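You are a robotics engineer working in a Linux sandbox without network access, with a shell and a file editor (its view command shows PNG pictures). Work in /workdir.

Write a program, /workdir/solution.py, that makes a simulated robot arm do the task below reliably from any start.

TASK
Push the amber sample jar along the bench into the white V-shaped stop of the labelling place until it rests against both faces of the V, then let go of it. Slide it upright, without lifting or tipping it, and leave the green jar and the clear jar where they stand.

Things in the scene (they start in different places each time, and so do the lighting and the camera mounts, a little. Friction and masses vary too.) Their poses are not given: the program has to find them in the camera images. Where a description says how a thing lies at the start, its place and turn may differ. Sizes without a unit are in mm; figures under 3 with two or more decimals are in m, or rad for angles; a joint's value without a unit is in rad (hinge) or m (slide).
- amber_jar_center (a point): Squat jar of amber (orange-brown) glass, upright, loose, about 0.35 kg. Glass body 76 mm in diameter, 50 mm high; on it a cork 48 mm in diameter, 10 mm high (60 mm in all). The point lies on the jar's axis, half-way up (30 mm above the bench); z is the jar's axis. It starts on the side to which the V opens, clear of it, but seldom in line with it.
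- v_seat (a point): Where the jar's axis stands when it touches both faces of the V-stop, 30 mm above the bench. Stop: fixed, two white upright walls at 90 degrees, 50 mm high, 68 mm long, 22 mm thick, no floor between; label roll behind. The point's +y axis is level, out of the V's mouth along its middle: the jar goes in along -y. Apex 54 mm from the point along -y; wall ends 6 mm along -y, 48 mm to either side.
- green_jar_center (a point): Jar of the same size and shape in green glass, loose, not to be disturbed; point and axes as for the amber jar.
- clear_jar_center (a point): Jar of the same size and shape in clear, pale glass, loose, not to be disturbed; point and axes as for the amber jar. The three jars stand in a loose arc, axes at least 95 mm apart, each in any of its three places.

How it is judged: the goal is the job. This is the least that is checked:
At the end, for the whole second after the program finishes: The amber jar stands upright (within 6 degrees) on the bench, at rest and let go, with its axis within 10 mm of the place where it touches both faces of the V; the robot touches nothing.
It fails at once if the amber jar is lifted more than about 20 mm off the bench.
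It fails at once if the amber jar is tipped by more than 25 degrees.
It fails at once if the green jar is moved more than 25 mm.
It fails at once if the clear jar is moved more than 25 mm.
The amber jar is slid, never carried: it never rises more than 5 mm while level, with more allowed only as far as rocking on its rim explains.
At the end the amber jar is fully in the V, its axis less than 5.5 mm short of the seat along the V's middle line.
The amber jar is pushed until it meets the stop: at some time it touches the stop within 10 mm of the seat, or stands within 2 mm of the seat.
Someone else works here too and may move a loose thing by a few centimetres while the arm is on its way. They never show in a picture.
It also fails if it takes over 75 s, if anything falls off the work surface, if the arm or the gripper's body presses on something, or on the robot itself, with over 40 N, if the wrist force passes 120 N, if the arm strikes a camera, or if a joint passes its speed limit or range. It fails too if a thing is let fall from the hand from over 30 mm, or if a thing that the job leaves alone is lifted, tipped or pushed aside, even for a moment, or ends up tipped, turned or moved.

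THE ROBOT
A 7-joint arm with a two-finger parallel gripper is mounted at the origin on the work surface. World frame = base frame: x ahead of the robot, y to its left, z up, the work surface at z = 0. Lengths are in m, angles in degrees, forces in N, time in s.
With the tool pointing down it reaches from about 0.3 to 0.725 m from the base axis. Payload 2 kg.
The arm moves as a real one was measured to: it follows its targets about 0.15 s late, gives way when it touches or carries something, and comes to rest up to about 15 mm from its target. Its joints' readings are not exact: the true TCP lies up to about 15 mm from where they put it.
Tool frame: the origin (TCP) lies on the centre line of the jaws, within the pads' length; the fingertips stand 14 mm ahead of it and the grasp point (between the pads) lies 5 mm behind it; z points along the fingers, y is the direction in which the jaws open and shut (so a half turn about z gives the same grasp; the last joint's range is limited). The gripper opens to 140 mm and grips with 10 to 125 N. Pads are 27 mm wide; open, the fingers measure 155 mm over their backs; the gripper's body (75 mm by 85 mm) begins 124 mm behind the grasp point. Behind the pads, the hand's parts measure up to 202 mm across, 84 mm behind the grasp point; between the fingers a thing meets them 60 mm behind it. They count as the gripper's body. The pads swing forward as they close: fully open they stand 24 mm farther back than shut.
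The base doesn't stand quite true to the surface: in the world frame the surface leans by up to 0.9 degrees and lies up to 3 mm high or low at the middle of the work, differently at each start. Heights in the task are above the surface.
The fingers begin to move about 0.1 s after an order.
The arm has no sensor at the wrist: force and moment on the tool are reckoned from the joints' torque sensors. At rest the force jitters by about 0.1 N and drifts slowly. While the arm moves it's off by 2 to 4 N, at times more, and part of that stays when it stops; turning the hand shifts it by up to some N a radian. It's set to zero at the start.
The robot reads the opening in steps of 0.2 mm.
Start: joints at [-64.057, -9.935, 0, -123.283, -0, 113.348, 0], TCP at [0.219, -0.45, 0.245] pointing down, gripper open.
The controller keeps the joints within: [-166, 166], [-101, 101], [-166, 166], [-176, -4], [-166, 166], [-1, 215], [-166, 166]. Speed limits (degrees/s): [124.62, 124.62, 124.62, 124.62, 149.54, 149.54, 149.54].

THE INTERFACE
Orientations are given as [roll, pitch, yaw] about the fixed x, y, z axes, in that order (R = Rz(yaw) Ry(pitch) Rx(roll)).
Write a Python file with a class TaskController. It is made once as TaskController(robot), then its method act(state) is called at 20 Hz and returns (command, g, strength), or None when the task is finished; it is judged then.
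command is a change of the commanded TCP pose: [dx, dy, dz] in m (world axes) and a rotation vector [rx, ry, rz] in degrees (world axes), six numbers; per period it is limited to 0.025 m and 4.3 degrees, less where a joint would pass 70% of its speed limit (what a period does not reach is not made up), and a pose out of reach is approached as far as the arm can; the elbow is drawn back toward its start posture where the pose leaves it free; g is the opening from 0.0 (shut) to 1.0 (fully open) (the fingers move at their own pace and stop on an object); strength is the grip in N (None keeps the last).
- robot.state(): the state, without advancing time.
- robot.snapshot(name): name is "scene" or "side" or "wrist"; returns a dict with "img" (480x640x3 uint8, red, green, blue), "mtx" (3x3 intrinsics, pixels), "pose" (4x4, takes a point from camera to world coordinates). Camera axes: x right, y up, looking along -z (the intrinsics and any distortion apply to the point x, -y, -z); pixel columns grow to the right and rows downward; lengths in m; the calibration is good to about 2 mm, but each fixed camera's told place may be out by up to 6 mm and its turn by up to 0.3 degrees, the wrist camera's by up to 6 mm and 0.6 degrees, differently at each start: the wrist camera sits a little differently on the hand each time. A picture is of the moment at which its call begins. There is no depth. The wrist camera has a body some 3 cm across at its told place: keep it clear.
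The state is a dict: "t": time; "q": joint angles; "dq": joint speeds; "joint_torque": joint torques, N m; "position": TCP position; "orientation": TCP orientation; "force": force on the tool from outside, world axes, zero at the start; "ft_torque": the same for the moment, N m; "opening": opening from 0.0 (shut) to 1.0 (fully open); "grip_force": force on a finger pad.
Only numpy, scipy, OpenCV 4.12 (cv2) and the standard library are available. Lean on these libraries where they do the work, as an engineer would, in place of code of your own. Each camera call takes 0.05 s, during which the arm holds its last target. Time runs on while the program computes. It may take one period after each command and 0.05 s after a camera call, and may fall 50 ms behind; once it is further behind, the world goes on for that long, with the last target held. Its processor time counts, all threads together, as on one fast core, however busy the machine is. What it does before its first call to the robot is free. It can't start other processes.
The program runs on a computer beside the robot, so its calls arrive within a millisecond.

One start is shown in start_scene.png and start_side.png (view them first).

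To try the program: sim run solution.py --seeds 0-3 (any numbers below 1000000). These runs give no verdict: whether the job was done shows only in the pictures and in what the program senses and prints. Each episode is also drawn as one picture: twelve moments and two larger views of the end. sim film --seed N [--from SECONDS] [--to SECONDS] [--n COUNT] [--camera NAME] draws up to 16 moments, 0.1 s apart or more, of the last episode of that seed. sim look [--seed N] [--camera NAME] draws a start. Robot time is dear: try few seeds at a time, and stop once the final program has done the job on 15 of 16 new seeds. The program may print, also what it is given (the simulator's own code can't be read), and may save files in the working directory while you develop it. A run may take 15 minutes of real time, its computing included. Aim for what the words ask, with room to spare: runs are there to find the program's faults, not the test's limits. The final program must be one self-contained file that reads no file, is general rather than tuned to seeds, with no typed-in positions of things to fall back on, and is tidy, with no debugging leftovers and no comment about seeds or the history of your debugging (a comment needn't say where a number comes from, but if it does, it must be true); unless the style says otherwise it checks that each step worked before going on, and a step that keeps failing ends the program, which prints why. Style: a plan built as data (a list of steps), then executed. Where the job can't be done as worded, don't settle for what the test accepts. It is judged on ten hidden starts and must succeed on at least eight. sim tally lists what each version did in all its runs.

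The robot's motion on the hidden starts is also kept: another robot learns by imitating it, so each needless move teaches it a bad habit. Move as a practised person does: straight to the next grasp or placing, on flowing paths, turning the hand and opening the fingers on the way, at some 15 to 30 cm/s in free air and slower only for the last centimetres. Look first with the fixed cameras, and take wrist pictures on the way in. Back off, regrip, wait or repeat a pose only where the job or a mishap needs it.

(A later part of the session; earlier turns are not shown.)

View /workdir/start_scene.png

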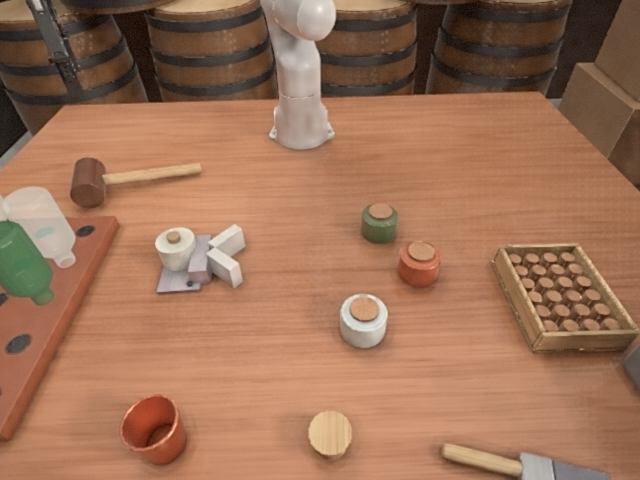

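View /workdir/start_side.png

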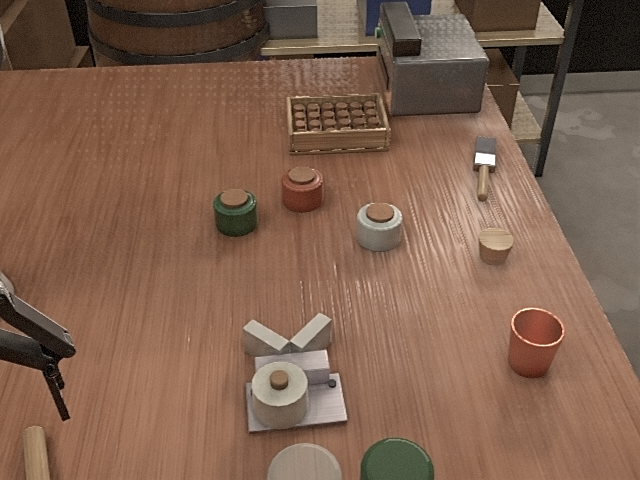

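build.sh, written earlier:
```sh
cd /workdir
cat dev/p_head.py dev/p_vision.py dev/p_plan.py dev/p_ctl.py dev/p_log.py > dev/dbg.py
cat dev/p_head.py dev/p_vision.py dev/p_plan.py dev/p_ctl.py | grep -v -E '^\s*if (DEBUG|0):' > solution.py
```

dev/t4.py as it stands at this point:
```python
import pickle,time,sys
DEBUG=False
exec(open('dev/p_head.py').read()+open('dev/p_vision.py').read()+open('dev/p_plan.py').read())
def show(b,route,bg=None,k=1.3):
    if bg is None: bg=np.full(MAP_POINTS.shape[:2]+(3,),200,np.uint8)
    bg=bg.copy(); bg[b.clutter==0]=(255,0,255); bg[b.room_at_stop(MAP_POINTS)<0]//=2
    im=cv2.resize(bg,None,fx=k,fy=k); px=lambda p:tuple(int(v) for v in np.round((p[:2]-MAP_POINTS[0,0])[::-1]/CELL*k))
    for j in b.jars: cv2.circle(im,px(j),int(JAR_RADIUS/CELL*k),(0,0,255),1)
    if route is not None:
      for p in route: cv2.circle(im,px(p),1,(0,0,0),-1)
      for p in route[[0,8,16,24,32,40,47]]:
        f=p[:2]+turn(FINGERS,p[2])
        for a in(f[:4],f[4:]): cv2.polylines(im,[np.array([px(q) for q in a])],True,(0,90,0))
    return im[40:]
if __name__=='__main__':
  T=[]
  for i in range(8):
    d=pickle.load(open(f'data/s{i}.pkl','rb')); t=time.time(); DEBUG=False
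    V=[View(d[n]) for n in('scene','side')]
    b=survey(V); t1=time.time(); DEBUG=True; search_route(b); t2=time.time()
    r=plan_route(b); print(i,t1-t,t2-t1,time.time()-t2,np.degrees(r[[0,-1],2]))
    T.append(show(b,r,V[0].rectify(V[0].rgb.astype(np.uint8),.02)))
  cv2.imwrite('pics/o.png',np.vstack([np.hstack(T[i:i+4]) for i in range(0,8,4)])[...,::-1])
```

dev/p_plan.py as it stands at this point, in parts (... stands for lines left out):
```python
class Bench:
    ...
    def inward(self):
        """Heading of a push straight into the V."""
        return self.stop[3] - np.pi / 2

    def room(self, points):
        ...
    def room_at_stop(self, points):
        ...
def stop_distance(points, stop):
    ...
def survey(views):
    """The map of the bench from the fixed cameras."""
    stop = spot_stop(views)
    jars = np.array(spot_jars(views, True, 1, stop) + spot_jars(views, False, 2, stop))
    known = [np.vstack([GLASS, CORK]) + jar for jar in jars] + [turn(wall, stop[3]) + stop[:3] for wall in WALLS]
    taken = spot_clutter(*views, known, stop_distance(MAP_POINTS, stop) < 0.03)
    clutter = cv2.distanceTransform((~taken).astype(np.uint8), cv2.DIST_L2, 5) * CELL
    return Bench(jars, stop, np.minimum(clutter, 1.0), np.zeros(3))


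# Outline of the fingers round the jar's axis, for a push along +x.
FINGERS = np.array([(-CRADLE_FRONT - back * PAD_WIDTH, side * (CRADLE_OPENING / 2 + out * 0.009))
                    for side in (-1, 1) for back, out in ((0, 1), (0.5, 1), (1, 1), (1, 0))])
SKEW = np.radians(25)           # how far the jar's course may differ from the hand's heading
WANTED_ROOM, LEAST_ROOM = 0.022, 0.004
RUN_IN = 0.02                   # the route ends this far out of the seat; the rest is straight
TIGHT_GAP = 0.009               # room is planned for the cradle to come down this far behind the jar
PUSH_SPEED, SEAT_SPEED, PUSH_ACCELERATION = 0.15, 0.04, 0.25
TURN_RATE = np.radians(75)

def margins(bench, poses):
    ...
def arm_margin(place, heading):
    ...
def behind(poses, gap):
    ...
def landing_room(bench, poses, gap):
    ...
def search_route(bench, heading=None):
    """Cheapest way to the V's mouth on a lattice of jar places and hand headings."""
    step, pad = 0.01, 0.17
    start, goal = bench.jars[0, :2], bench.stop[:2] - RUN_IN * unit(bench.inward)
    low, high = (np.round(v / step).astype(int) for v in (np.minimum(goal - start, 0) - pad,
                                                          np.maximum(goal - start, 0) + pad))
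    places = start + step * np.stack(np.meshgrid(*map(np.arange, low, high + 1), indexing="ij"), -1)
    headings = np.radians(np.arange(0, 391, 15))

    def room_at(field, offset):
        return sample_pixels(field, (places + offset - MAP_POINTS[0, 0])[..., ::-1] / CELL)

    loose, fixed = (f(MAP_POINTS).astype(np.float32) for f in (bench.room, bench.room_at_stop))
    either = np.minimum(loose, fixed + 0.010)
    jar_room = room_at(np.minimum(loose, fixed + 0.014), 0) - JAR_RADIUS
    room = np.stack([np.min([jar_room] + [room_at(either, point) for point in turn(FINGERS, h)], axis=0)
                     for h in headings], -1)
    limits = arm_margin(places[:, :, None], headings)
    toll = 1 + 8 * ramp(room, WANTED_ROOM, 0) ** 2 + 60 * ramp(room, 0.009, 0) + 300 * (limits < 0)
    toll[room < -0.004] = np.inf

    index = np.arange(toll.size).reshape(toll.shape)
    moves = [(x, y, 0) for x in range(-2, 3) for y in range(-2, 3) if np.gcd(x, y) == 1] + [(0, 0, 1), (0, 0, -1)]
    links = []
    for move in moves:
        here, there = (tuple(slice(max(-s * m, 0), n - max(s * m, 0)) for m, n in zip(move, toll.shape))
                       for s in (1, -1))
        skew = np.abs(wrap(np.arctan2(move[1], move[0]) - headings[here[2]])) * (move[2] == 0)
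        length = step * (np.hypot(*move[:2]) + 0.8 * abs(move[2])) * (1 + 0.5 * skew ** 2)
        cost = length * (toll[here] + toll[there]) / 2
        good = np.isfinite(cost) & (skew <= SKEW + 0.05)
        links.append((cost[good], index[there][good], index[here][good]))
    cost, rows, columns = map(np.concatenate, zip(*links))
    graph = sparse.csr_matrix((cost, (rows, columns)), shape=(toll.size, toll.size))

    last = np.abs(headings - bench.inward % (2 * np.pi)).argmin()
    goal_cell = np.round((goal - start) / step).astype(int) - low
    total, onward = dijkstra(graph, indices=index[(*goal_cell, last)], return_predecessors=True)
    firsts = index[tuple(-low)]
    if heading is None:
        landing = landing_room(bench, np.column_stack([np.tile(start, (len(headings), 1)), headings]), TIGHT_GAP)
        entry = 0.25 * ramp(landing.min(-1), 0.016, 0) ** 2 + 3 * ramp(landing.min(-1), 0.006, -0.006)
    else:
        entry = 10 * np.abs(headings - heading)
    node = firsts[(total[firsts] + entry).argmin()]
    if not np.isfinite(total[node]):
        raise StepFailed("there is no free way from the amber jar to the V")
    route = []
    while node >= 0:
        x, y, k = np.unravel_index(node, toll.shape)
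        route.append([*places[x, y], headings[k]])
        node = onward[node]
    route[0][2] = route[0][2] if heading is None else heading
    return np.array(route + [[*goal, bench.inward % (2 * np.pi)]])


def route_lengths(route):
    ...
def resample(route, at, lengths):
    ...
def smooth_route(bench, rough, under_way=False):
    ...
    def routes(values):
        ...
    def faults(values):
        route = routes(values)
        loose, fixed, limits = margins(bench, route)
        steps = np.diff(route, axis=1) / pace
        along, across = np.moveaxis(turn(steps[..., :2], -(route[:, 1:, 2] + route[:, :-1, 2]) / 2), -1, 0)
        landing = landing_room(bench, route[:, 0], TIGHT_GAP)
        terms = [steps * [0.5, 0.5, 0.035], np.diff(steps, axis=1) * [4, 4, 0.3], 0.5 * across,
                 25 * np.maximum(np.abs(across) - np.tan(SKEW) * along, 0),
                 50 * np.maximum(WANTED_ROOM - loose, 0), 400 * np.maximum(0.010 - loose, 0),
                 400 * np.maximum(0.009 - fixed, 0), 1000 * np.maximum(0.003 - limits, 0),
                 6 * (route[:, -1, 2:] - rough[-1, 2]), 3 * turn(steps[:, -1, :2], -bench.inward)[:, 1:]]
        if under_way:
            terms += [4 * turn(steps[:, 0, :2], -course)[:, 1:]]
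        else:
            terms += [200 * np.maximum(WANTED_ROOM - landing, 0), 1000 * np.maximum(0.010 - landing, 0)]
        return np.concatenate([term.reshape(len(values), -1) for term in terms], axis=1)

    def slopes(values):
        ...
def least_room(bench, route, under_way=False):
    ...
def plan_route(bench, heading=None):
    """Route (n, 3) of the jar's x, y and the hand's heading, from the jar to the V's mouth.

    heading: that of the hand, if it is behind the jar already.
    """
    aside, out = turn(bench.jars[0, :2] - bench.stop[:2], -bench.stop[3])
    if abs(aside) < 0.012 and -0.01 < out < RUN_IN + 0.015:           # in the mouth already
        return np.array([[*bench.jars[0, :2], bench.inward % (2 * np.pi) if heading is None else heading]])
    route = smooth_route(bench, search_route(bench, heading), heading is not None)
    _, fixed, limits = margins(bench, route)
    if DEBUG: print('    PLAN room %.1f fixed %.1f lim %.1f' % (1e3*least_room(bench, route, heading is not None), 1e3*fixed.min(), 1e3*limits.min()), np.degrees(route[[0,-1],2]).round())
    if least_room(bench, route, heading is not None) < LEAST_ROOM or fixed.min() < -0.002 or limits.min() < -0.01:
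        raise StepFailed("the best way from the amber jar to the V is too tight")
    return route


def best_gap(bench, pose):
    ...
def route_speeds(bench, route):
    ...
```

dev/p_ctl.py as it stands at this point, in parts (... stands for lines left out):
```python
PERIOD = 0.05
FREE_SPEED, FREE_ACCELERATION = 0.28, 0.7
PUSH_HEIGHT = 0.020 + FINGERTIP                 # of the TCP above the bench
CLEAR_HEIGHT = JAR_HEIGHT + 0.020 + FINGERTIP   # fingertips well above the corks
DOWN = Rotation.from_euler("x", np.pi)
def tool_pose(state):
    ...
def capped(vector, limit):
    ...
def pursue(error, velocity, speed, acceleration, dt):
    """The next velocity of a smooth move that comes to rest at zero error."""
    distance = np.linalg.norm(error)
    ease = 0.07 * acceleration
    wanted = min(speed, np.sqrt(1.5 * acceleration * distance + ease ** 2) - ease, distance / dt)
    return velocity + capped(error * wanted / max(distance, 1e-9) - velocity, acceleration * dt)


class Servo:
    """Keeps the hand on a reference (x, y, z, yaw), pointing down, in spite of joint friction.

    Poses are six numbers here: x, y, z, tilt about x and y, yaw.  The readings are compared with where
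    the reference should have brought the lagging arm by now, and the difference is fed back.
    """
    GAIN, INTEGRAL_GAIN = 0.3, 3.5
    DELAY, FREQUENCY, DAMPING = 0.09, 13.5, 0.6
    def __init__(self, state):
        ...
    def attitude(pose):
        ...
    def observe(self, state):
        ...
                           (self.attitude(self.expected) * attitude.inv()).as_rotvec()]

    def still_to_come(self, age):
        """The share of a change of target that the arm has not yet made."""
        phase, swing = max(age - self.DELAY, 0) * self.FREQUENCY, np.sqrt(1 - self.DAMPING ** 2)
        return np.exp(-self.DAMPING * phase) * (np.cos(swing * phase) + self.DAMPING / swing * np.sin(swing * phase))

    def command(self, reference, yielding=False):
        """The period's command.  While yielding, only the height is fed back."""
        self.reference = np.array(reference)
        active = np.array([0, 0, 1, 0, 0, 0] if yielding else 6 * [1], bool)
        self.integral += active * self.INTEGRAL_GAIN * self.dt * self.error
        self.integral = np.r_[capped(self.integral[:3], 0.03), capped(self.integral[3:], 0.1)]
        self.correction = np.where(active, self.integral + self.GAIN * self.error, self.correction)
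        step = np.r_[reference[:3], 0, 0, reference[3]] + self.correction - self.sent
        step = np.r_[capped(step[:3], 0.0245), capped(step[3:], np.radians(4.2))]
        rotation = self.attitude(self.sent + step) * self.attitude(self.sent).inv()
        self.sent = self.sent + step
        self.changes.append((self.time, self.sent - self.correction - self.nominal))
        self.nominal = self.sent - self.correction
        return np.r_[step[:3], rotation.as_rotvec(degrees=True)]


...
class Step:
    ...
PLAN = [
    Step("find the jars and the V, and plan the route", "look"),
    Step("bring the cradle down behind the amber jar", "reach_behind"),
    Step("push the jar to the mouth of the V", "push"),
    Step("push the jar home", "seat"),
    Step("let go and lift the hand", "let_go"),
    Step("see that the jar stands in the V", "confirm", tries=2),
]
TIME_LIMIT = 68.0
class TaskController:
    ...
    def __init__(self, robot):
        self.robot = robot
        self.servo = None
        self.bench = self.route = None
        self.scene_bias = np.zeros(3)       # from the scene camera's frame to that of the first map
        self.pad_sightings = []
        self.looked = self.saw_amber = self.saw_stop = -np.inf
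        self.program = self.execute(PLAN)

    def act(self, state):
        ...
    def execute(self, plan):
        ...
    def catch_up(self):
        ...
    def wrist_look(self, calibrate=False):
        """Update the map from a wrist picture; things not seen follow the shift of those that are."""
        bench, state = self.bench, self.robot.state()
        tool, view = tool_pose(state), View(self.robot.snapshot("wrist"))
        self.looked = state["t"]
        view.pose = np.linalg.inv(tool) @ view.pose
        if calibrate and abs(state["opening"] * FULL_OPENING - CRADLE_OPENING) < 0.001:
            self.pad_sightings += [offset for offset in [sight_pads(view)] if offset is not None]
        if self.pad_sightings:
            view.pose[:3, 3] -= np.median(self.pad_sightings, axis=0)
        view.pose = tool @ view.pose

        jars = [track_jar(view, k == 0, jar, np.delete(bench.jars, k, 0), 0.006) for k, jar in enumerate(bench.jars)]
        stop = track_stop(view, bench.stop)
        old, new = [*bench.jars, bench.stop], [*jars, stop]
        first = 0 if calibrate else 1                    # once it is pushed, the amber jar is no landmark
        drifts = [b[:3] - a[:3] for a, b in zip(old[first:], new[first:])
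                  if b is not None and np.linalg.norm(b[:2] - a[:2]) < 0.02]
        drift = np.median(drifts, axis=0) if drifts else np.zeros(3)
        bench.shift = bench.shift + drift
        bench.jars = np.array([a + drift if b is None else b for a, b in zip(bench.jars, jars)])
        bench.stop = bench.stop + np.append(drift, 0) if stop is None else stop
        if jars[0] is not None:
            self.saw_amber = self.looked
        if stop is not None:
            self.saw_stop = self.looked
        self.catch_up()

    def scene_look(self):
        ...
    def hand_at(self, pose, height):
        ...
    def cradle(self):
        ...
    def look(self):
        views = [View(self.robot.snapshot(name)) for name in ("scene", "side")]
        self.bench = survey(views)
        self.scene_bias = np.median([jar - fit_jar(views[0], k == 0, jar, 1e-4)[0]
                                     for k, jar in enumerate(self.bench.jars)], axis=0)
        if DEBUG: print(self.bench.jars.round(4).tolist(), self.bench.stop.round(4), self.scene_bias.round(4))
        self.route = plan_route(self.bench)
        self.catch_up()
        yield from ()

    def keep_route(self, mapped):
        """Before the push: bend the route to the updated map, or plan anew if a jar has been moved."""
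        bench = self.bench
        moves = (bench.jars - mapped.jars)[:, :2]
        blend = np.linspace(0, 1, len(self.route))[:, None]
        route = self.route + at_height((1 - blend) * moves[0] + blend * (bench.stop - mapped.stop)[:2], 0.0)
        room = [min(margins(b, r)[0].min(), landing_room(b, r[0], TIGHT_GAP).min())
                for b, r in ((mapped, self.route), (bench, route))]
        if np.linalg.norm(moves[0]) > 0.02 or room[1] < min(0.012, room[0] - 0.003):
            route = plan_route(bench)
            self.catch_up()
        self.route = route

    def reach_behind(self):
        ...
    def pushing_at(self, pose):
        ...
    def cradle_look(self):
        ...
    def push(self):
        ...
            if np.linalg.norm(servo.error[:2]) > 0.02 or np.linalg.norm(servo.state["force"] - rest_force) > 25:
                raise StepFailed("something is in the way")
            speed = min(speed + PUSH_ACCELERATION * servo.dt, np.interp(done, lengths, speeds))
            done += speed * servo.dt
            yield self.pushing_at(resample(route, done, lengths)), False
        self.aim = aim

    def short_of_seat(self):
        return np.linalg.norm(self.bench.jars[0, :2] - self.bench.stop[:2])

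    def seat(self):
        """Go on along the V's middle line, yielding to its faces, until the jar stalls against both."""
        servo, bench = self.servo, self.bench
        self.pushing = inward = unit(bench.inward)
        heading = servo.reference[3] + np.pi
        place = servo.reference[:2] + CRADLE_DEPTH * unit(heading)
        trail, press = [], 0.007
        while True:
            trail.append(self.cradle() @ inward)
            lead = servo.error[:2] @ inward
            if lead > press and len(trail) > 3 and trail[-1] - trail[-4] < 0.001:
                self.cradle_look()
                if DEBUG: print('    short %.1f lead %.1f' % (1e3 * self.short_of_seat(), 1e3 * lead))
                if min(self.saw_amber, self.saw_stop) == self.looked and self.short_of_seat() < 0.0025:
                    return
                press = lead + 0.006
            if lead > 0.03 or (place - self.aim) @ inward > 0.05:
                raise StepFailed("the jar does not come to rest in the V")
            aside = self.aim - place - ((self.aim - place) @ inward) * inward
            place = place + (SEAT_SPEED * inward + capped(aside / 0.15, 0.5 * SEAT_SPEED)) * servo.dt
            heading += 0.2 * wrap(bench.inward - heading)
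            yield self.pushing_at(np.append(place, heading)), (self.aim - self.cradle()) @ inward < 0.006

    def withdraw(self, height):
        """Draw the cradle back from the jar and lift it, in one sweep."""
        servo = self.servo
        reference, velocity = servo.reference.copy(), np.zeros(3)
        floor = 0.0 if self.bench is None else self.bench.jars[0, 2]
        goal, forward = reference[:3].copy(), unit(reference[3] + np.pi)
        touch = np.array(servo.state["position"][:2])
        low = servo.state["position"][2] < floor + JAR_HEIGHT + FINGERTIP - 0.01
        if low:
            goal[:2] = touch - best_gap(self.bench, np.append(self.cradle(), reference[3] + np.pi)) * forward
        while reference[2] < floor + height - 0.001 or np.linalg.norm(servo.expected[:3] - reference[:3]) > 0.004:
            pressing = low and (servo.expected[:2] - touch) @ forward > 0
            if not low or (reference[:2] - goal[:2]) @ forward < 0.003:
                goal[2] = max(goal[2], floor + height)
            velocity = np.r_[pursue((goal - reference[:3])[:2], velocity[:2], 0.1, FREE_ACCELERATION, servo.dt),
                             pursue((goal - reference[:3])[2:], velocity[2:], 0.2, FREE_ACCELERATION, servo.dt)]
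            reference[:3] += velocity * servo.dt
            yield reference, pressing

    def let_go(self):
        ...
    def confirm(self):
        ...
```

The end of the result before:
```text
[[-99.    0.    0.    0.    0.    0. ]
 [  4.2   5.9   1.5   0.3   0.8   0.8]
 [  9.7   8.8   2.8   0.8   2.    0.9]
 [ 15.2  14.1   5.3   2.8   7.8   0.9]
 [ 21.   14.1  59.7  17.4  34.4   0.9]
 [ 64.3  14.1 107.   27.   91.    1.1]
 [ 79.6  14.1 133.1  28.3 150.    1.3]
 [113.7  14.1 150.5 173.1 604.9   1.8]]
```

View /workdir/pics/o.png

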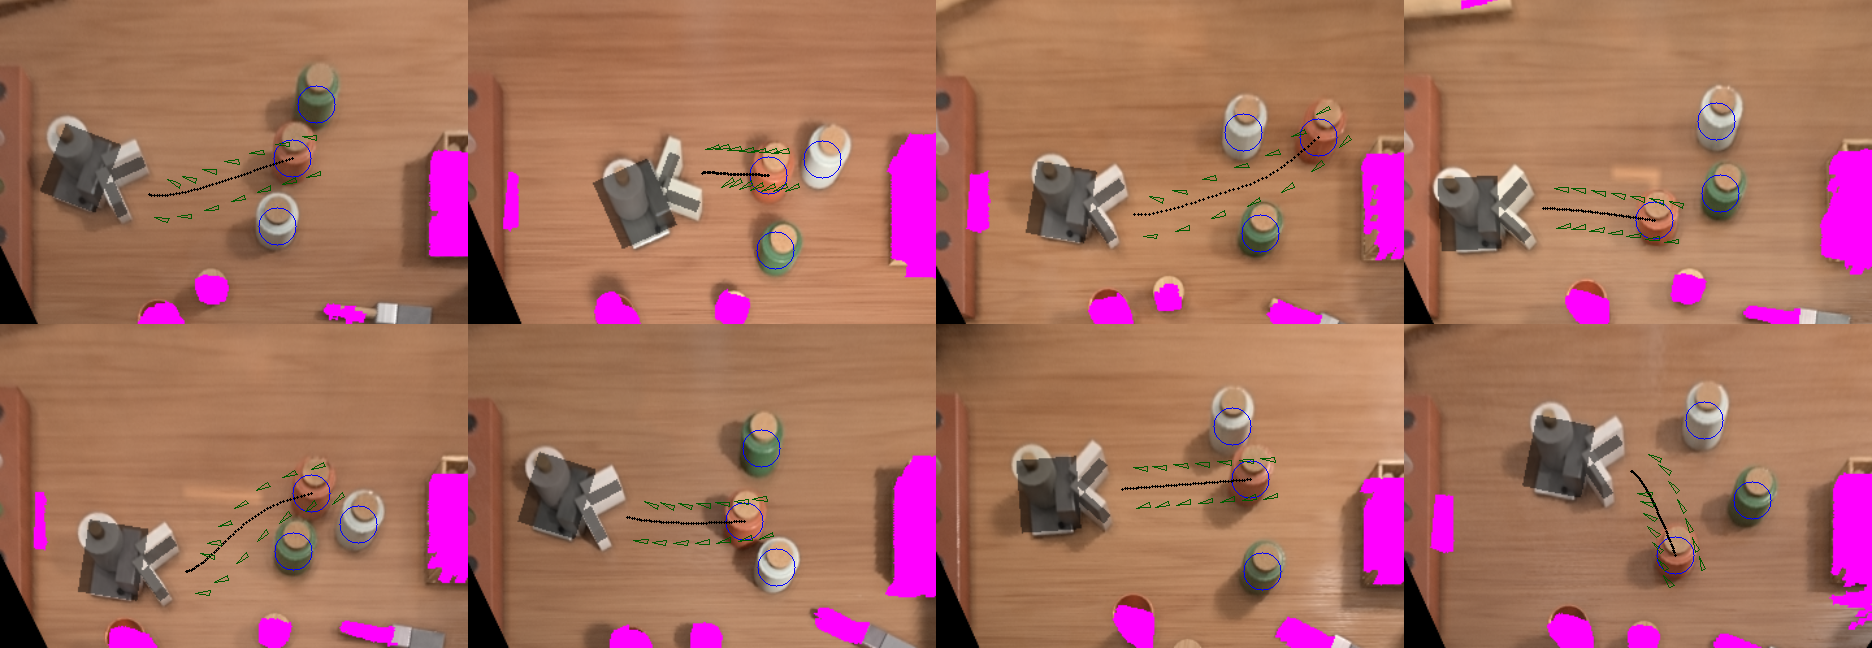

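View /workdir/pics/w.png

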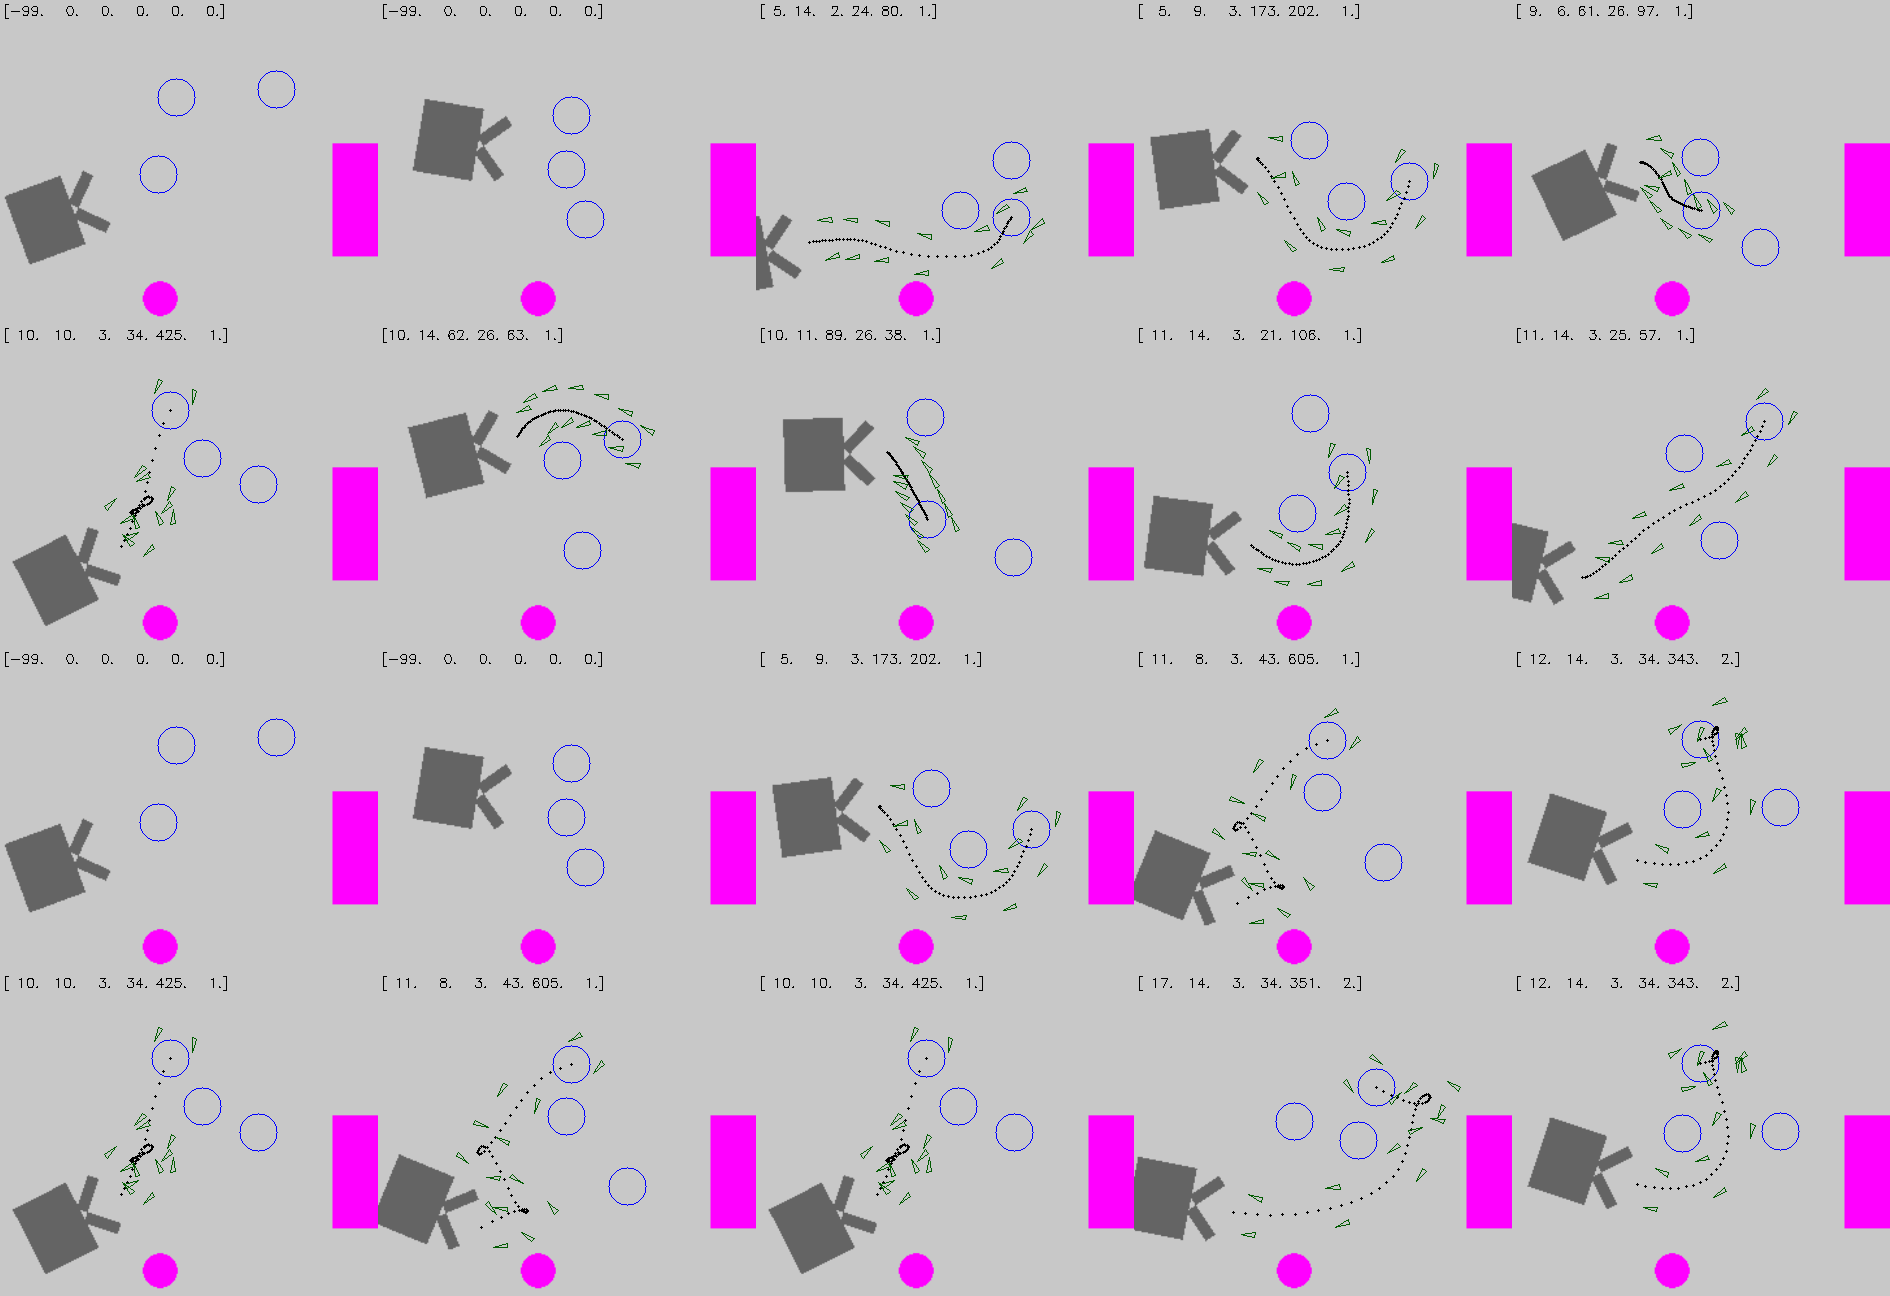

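```bash
cd /workdir; python3 - <<'E'
s=open('dev/p_plan.py').read()
s=s.replace("SKEW = np.radians(25)           # how far the jar's course may differ from the hand's heading","""# How far the jar's course may differ from the hand's heading: as a rule, at most, and in the V.
SKEW, MOST_SKEW, END_SKEW = np.radians([22, 38, 18])""")
s=s.replace("(1 + 0.5 * skew ** 2)","(1 + 0.5 * skew ** 2 + 3 * np.maximum(skew - SKEW, 0))").replace("(skew <= SKEW + 0.05)","(skew <= MOST_SKEW)")
s=s.replace('''    last = np.abs(headings - bench.inward % (2 * np.pi)).argmin()
    goal_cell = np.round((goal - start) / step).astype(int) - low
    total, onward = dijkstra(graph, indices=index[(*goal_cell, last)], return_predecessors=True)
''','''    lasts = index[tuple(np.round((goal - start) / step).astype(int) - low)][np.abs(headings - bench.inward) < END_SKEW]
    total, onward, _ = dijkstra(graph, indices=lasts, return_predecessors=True, min_only=True)
''')
s=s.replace("[[*goal, bench.inward % (2 * np.pi)]]","[[*goal, route[-1][2]]]").replace("bench.inward % (2 * np.pi) if","bench.inward if").replace("return self.stop[3] - np.pi / 2","return (self.stop[3] - np.pi / 2) % (2 * np.pi)")
s=s.replace("25 * np.maximum(np.abs(across) - np.tan(SKEW) * along, 0),","4 * np.maximum(np.abs(across) - np.tan(SKEW) * along, 0),\n                 30 * np.maximum(np.abs(across) - np.tan(MOST_SKEW) * along, 0),")
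s=s.replace("6 * (route[:, -1, 2:] - rough[-1, 2]), 3 * turn","3 * askew, 40 * np.maximum(askew - END_SKEW, 0), 3 * turn")
s=s.replace("        terms = [steps","        askew = np.abs(route[:, -1, 2] - bench.inward)\n        terms = [steps")
open('dev/p_plan.py','w').write(s)

s=open('dev/p_ctl.py').read()
a=s.index("    def command(self"); b=s.index("        step = np.r_[capped")
s=s[:a]+'''    def command(self, reference, yielding=False, pause=False):
        """The period's command.

        yielding: feed back only the height, so that the hand gives way to what it meets.
        pause: a picture follows, during which the target is held; aim ahead to keep the pace even.
        """
        target = reference + pause * (reference - self.reference) * 0.5 * PERIOD / self.dt
        self.reference = np.array(reference)
        active = np.array([0, 0, 1, 0, 0, 0] if yielding else 6 * [1], bool)
        self.integral += active * self.INTEGRAL_GAIN * self.dt * self.error
        self.integral = np.r_[capped(self.integral[:3], 0.03), capped(self.integral[3:], 0.1)]
        self.correction = np.where(active, self.integral + self.GAIN * self.error, self.correction)
        step = np.r_[target[:3], 0, 0, target[3]] + self.correction - self.sent
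'''+s[b:]
s=s.replace("GAIN, INTEGRAL_GAIN = 0.3, 3.5","GAIN, INTEGRAL_GAIN = 0.3, 3.0")
s=s.replace("        self.pad_sightings = []\n","        self.pad_sightings = []\n        self.anchor = None                  # where the TCP was when the wrist camera last placed the map\n")
s=s.replace('''        drifts = [b[:3] - a[:3] for a, b in zip(old[first:], new[first:])
                  if b is not None and np.linalg.norm(b[:2] - a[:2]) < 0.02]
''','''        credible = 0.025 if self.anchor is None else 0.006 + 0.06 * np.linalg.norm(tool[:3, 3] - self.anchor)
        drifts = [b[:3] - a[:3] for a, b in zip(old[first:], new[first:])
                  if b is not None and np.linalg.norm(b[:2] - a[:2]) < credible]
        if drifts:
            self.anchor = tool[:3, 3]
''')
s=s.replace("        self.bench = survey(views)\n","        self.bench, self.anchor = survey(views), None\n")
a=s.index("    def keep_route"); b=s.index("    def short_of_seat")
s=s[:a]+'''    def bend_route(self, start_move, end_move, room_before, heading=None):
        """Bend the route to the updated map; reshape it where it has lost room, or else plan anew."""
        bench, under_way = self.bench, heading is not None
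        lengths = route_lengths(self.route)
        blend = (lengths / max(lengths[-1], 0.02))[:, None]
        self.route = self.route + at_height((1 - blend) * start_move + blend * end_move, 0.0)
        if lengths[-1] > 0.04 and least_room(bench, self.route, under_way) < min(room_before, WANTED_ROOM) - 0.003:
            self.route = smooth_route(bench, self.route, under_way)
            if DEBUG: print('    RESHAPE %.1f -> %.1f' % (1e3 * room_before, 1e3 * least_room(bench, self.route, under_way)))
        room = least_room(bench, self.route, under_way)
        cramped = room < (LEAST_ROOM if under_way else min(0.010, room_before - 0.003))
        if cramped or np.linalg.norm(start_move) > 0.02:
            self.route = plan_route(bench, heading)
        self.catch_up()

    def reach_behind(self):
        """Sweep to the place behind the jar and down, looking on the way."""
        servo, bench, started = self.servo, self.bench, self.servo.time
        reference, velocity = servo.reference.copy(), np.zeros(4)
        top = max(reference[2], CLEAR_HEIGHT)
        # Which camera to use at which distance still to go; after these, the wrist camera.
        sights = [(0.40, "wrist"), (0.15, "wrist"), (0.07, "scene"), (0.05, "wrist"), (0.01, "scene")]
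        landing = behind(self.route[0], best_gap(bench, self.route[0]))
        way = self.hand_at(landing, 0) - reference
        speed = np.clip(np.linalg.norm(way[:2]) * TURN_RATE / (abs(way[3]) + 0.1), 0.15, FREE_SPEED)
        rest_force = None                                # set once the fingers may come down
        while True:
            way = self.hand_at(landing, PUSH_HEIGHT) - reference
            off = np.linalg.norm(way[:2]) + 0.06 * abs(way[3])
            height = reference[2] - bench.jars[0, 2]
            if rest_force is None:
                if (height < CLEAR_HEIGHT + 0.025 and off < 0.004 and np.linalg.norm(servo.error[:2]) < 0.005
                        and servo.time - self.saw_amber < 0.6):
                    rest_force = servo.state["force"][2]
                elif servo.time - started > 8:
                    raise StepFailed("the wrist camera does not show the jar where it should be")
                way[2] = min(top, bench.jars[0, 2] + CLEAR_HEIGHT + 0.19 * np.sqrt(off)) - reference[2]
            elif off > 0.012:
                if height < CLEAR_HEIGHT - 0.012:
                    raise StepFailed("a jar moved as the fingers came down")
                rest_force = None
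            elif servo.state["force"][2] - rest_force > 12 or servo.error[2] < -0.012:
                raise StepFailed("the fingers came down on something")
            elif height < PUSH_HEIGHT + 0.010:
                return

            velocity = np.r_[pursue(way[:2], velocity[:2], speed, FREE_ACCELERATION, servo.dt),
                             pursue(way[2:3], velocity[2:3], 0.13, FREE_ACCELERATION, servo.dt),
                             pursue(way[3:], velocity[3:], TURN_RATE, 3.5, servo.dt)]
            reference = reference + velocity * servo.dt
            due = (servo.time - self.looked > (0.14 if sights else 0.24) and height > PUSH_HEIGHT + 0.02
                   and (not sights or np.linalg.norm(way[:2]) < sights[0][0]))
            yield reference, False, due
            if due:
                amber, seat, room = bench.jars[0, :2].copy(), bench.stop[:2].copy(), least_room(bench, self.route)
                if sights and sights.pop(0)[1] == "scene":
                    self.scene_look()
                else:
                    self.wrist_look(calibrate=True)
                self.bend_route(bench.jars[0, :2] - amber, bench.stop[:2] - seat, room)
                landing = behind(self.route[0], best_gap(bench, self.route[0]))

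    def pushing_at(self, pose):
        """The reference for a jar pose, its height easing toward that for pushing."""
        reference = self.hand_at(pose, PUSH_HEIGHT)
        reference[2] = 0.65 * self.servo.reference[2] + 0.35 * reference[2]
        return reference

    def cradle_look(self):
        """A wrist picture while pushing; returns how far the jar is from its place in the cradle."""
        cradle = self.cradle()
        if (cradle - self.bench.jars[0, :2]) @ unit(self.servo.reference[3] + np.pi) > 0:
            self.bench.jars[0, :2] = cradle
        self.wrist_look()
        return self.bench.jars[0, :2] - cradle

    def aimed_pose(self):
        """The jar pose (x, y, heading) that the present reference cradles."""
        heading = self.servo.reference[3] + np.pi
        return np.append(self.servo.reference[:2] + CRADLE_DEPTH * unit(heading), heading)

    def push(self):
        """Follow the route to just short of the seat, keeping it true to what the wrist camera sees."""
        servo, bench = self.servo, self.bench
        self.aim = bench.stop[:2].copy()
        speed, rest_force = 0.0, servo.state["force"].copy()
        while True:
            route = np.vstack([self.aimed_pose(), self.route, np.append(self.aim, self.route[-1, 2])])
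            lengths, speeds = route_lengths(route), route_speeds(bench, route)
            done, due = 0.0, False
            while not due:
                if np.linalg.norm(servo.error[:2]) > 0.02 or np.linalg.norm(servo.state["force"] - rest_force) > 25:
                    raise StepFailed("something is in the way")
                speed = min(speed + PUSH_ACCELERATION * servo.dt, np.interp(done, lengths, speeds))
                done += speed * servo.dt
                left = lengths[-1] - done
                due = servo.time - self.looked > (0.25 if left < 0.1 else 0.5) and lengths[1] < done < lengths[-2]
                yield self.pushing_at(resample(route, done, lengths)), False, due
                if left < 0.012:
                    return

            here = self.aimed_pose()
            self.route = np.vstack([here, route[:-1][lengths[:-1] > done]])
            room = least_room(bench, self.route, True)
            slip = self.cradle_look()
            if DEBUG: print('    slip', (slip * 1e3).round(1), 'room %.1f' % (room * 1e3))
            if servo.time - self.saw_amber > 1.5 or np.linalg.norm(slip) > 0.02:
                raise StepFailed("the jar has left the cradle")
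            change = bench.stop[:2] - (slip if np.linalg.norm(slip) < 0.004 else 0) - self.aim
            self.aim += change
            bench.jars[0, :2] = here[:2]
            self.bend_route(np.zeros(2), change, room, here[2])
            bench.jars[0, :2] = self.cradle()

'''+s[b:]
s=s.replace('''        self.pushing = inward = unit(bench.inward)
        heading = servo.reference[3] + np.pi
        place = servo.reference[:2] + CRADLE_DEPTH * unit(heading)
''','''        inward = unit(bench.inward)
        place, heading = np.split(self.aimed_pose(), [2])
''').replace("            heading += 0.2 * wrap(bench.inward - heading)\n","")
s=s.replace("        self.bench = self.route = None","        self.bench = self.route = None\n        self.aim = None                     # where the cradle must be for the jar to be seated")
s=s.replace("velocity[:2], 0.1, FREE","velocity[:2], 0.15, FREE")
open('dev/p_ctl.py','w').write(s)
E
OMP_NUM_THREADS=1 python3 dev/t9.py; sh dev/build.sh; sim run dev/dbg.py --seeds 4,7 | grep -v pads
```

View /workdir/pics/w.png

```text
[[-99.    0.   -3.1   0.    0.    0. ]
 [  3.2   6.8   0.    0.2   0.7   0.8]
 [  9.6   8.7   3.    0.6   1.7   0.9]
 [ 16.9  14.1   6.6   2.2   7.1   0.9]
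 [ 21.   14.1  61.   13.8  31.9   0.9]
 [ 65.7  14.1 107.3  24.7  85.5   1.1]
 [ 79.7  14.1 132.5  29.9 111.9   1.3]
 [112.   14.1 150.6  46.  387.2   1.8]]
seed 4: ran (10.2 s, 0.2 s of it while the program computed)
  peaks (forces smoothed over 0.04 s; joint_speed as a share of its limit): {'wrist_N': 15.37, 'joint_speed': 0.35}
  printed:
    0.00 look
      0.00 scene
      0.05 side
    [[0.5514, 0.1486, -0.0], [0.6632, 0.1144, -0.0], [0.6121, 0.2385, -0.0]] [ 0.6995 -0.1127  0.     -0.1605] [ 0.0028  0.0012 -0.    ]
        PLAN room 19.8 fixed 14.1 lim 20.0 [302. 270.]
    0.30 reach_behind
      1.60 wrist
      2.50 wrist
        jar False [670.1 109.8   0.1] [ 6.9 -4.6  0.1] l0.68 f0.19
      2.80 scene
        jar True [550.1 147.9  -0. ] [ 1.5  0.5 -0. ] l0.99 f0.55
        jar False [661.4 114.2   0. ] [1. 1. 0.] l0.98 f0.34
        jar False [609.5 237.2   0. ] [ 0.1 -0.1  0. ] l0.98 f0.88
      3.00 wrist
        jar True [562.5 139.4   2.5] [11.1 -9.2  2.5] l0.92 f0.71
        jar False [675.7 108.   -1.3] [12.5 -6.4 -1.3] l1.00 f0.68
        jar False [621.3 228.5   1.2] [ 9.1 -9.9  1.2] l0.78 f0.67
      3.20 scene
        jar True [549.2 147.9  -0. ] [ 0.6  0.5 -0. ] l0.99 f0.55
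        jar False [661.2 114.3   0. ] [-0.6 -1.6  0. ] l0.94 f0.36
        jar False [609.4 237.3   0. ] [2.1 0.7 0. ] l0.98 f0.85
      3.50 wrist
        jar True [562.9 139.3   2.2] [ 0.4 -0.1 -0.2] l0.90 f0.80
        jar False [673.4 106.8   3. ] [-2.4 -1.2  4.3] l1.00 f0.38
        jar False [621.6 228.5   0.3] [ 0.3 -0.1 -0.9] l0.86 f0.75
      3.80 wrist
        jar True [562.8 140.1   0.9] [-0.2  0.8 -1.4] l0.88 f0.77
        jar False [673.9 108.2   1. ] [ 0.6  1.4 -2. ] l0.88 f0.35
        jar False [621.3 229.3   0.2] [-0.3  0.9 -0.1] l0.80 f0.63
    3.90 push
      4.40 wrist
        jar True [562.2 139.3  -0.4] [-0.1  1.  -1.3] l0.86 f0.77
        jar False [673.1 108.7   1.1] [-0.1  1.1 -1.1] l0.99 f0.44
        jar False [619.7 229.3   1.6] [-1.7 -0.1  1.4] l0.71 f0.38
        slip [-0.1  1. ] room 19.2
      5.00 wrist
        jar True [590.5  60.3  -0.5] [-0.3  1.1 -0.1] l0.92 f0.78
        jar False [670.4 108.2   0.1] [-2.6 -0.6 -1.1] l0.83 f0.49
        jar False [639.4 169.6   1.3] [ 19.7 -59.7  -0.3] l0.56 f0.04
        slip [-0.3  1.1] room 21.5
      5.60 wrist
        jar True [640.6 -11.4  -0.8] [-0.2  1.1 -0.2] l0.90 f0.85
        slip [-0.2  1.1] room 36.1
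      5.95 wrist
        jar True [675.9 -47.8  -0.9] [-0.1  1.1 -0.1] l0.93 f0.86
        slip [-0.1  1.1] room 83.9
      6.30 wrist
        jar True [705.5 -85.6  -0.3] [0.  1.2 0.5] l0.97 f0.85
        stop [ 706.1 -121.1    1.8 -139.6] [-1.2  0.1  2.6 20.9] f0.57
        slip [0.  1.2] room 100.2
    6.50 seat
      7.00 wrist
        jar True [ 710.9 -117.2   -0.1] [0.4 1.6 0.3] l1.00 f0.83
        stop [ 705.  -122.     1.5 -139.5] [-1.2 -0.9 -0.3  0.1] f0.61
        short 7.6 lead 7.8
      7.50 wrist
        jar True [ 705.  -122.2   -0. ] [0.5 1.7 0.1] l1.00 f0.82
        stop [ 704.7 -122.5    1.4 -138.8] [-0.3 -0.5 -0.1  0.7] f0.77
        short 0.5 lead 22.0
    7.55 let_go
    8.85 confirm
      8.85 wrist
        jar True [ 706.  -122.2    0.9] [ 1.  -0.   0.9] l1.00 f0.79
        stop [ 705.4 -122.9    2.3 -140.9] [ 0.8 -0.4  0.9 -2.1] f0.69
        final 0.9
    Done: the amber jar stands in the V.
    log 141cd8
seed 7: ran (8.97 s, 0.17 s of it while the program computed)
  peaks (forces smoothed over 0.04 s; joint_speed as a share of its limit): {'wrist_N': 9.96, 'joint_speed': 0.43}
  printed:
    0.00 look
      0.00 scene
      0.05 side
    [[0.6705, 0.0714, 0.0], [0.5661, 0.2191, -0.0], [0.4119, 0.1271, 0.0]] [ 0.5047 -0.0334 -0.     -0.2021] [0.0016 0.0025 0.    ]
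        PLAN room 74.8 fixed 14.1 lim 16.4 [208. 247.]
    0.28 reach_behind
      1.68 wrist
        jar False [563.5 208.3  -0.5] [ -2.6 -10.8  -0.5] l1.00 f0.37
        jar False [410.1 114.7   0.1] [ -1.9 -12.4   0.1] l0.85 f0.60
        stop [ 502.3  -43.5    1.1 -198.5] [ -2.4 -10.1   1.1   3.7] f0.33
      2.52 wrist
        jar True [704.5 108.    0.5] [36.3 48.2  0.7] l0.67 f0.17
        jar False [569.4 201.9   1.3] [ 5.9 -6.3  1.8] l1.00 f0.52
        jar False [415.7 109.6   0.5] [ 5.6 -5.1  0.4] l0.98 f0.74
        stop [ 509.1  -47.3    2.9 -196.6] [ 6.6 -2.3  3.1  5.5] f0.97
      2.83 scene
        jar True [669.9  68.7  -0. ] [ 0.9 -0.1 -0. ] l0.93 f0.53
        jar False [564.7 216.4  -0. ] [ 0.5  0.3 -0. ] l0.96 f0.44
        jar False [409.8 126.7   0. ] [-0.7  2.8  0. ] l0.57 f0.47
      3.02 wrist
        jar True [678.8  55.9  -2.9] [ 4.6  1.2 -4.6] l0.83 f0.60
        jar False [570.3 201.   -2.9] [ 0.9 -0.9 -4.2] l0.97 f0.55
      3.23 scene
        jar True [669.3  68.    0. ] [-1.5 -1.8  0. ] l0.81 f0.44
        jar False [564.9 216.2   0. ] [2.6 1.1 0. ] l0.91 f0.41
      3.52 wrist
        jar True [676.7  54.8   0.8] [-2.  -1.1  3.7] l0.77 f0.59
        jar False [570.5 198.1   2.3] [ 0.3 -2.9  5.2] l0.94 f0.48
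      3.83 wrist
        jar True [676.3  56.    3.3] [-0.5  1.2  2.5] l0.77 f0.71
        jar False [569.6 199.3   1.5] [-0.9  1.2 -0.9] l0.95 f0.37
    3.92 push
      4.42 wrist
        jar True [675.1  57.6   6.4] [-1.1  1.7  3.1] l0.79 f0.60
        slip [-9.8  0.8] room 72.8
      5.03 wrist
        jar True [595.5  21.1   5.5] [-1.4 -0.3 -0.9] l0.87 f0.70
        jar False [570.  203.9   2.8] [0.5 4.7 1.4] l0.98 f0.41
        slip [-1.4 -0.3] room 72.8
      5.38 wrist
        jar True [552.2   1.1   2. ] [-0.1 -0.4 -3.5] l0.94 f0.64
        jar False [416.5 111.    4.5] [-0.8 -2.6  1.7] l0.69 f0.35
        slip [-0.1 -0.4] room 73.7
    5.83 seat
      6.38 wrist
        jar True [509.6 -43.1   2.1] [-0.1  0.1  0.1] l0.96 f0.56
        jar False [414.9 114.5   2.8] [-1.7  3.5 -1.7] l0.62 f0.33
        stop [ 509.4  -43.2    3.1 -189.1] [-0.6  2.8 -3.7  7.6] f0.80
        short 0.3 lead 8.1
    6.42 let_go
    7.62 confirm
      7.62 wrist
        jar True [510.1 -44.4   3. ] [ 0.5 -1.3  0.9] l0.91 f0.69
        jar False [576.6 170.3   1.3] [  7.9 -33.8   0.5] l0.57 f0.05
        jar False [416.9 112.2   3.8] [ 0.9 -1.6  3. ] l0.64 f0.63
        stop [ 510.1  -44.4    4.2 -193.5] [ 0.7 -1.2  1.1 -4.5] f0.73
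        final 0.1
    Done: the amber jar stands in the V.
    log daa68d
seed 4 drawn, picture: /workdir/pics/film_12_4.png
seed 7 drawn, picture: /workdir/pics/film_12_7.png
2 run
```

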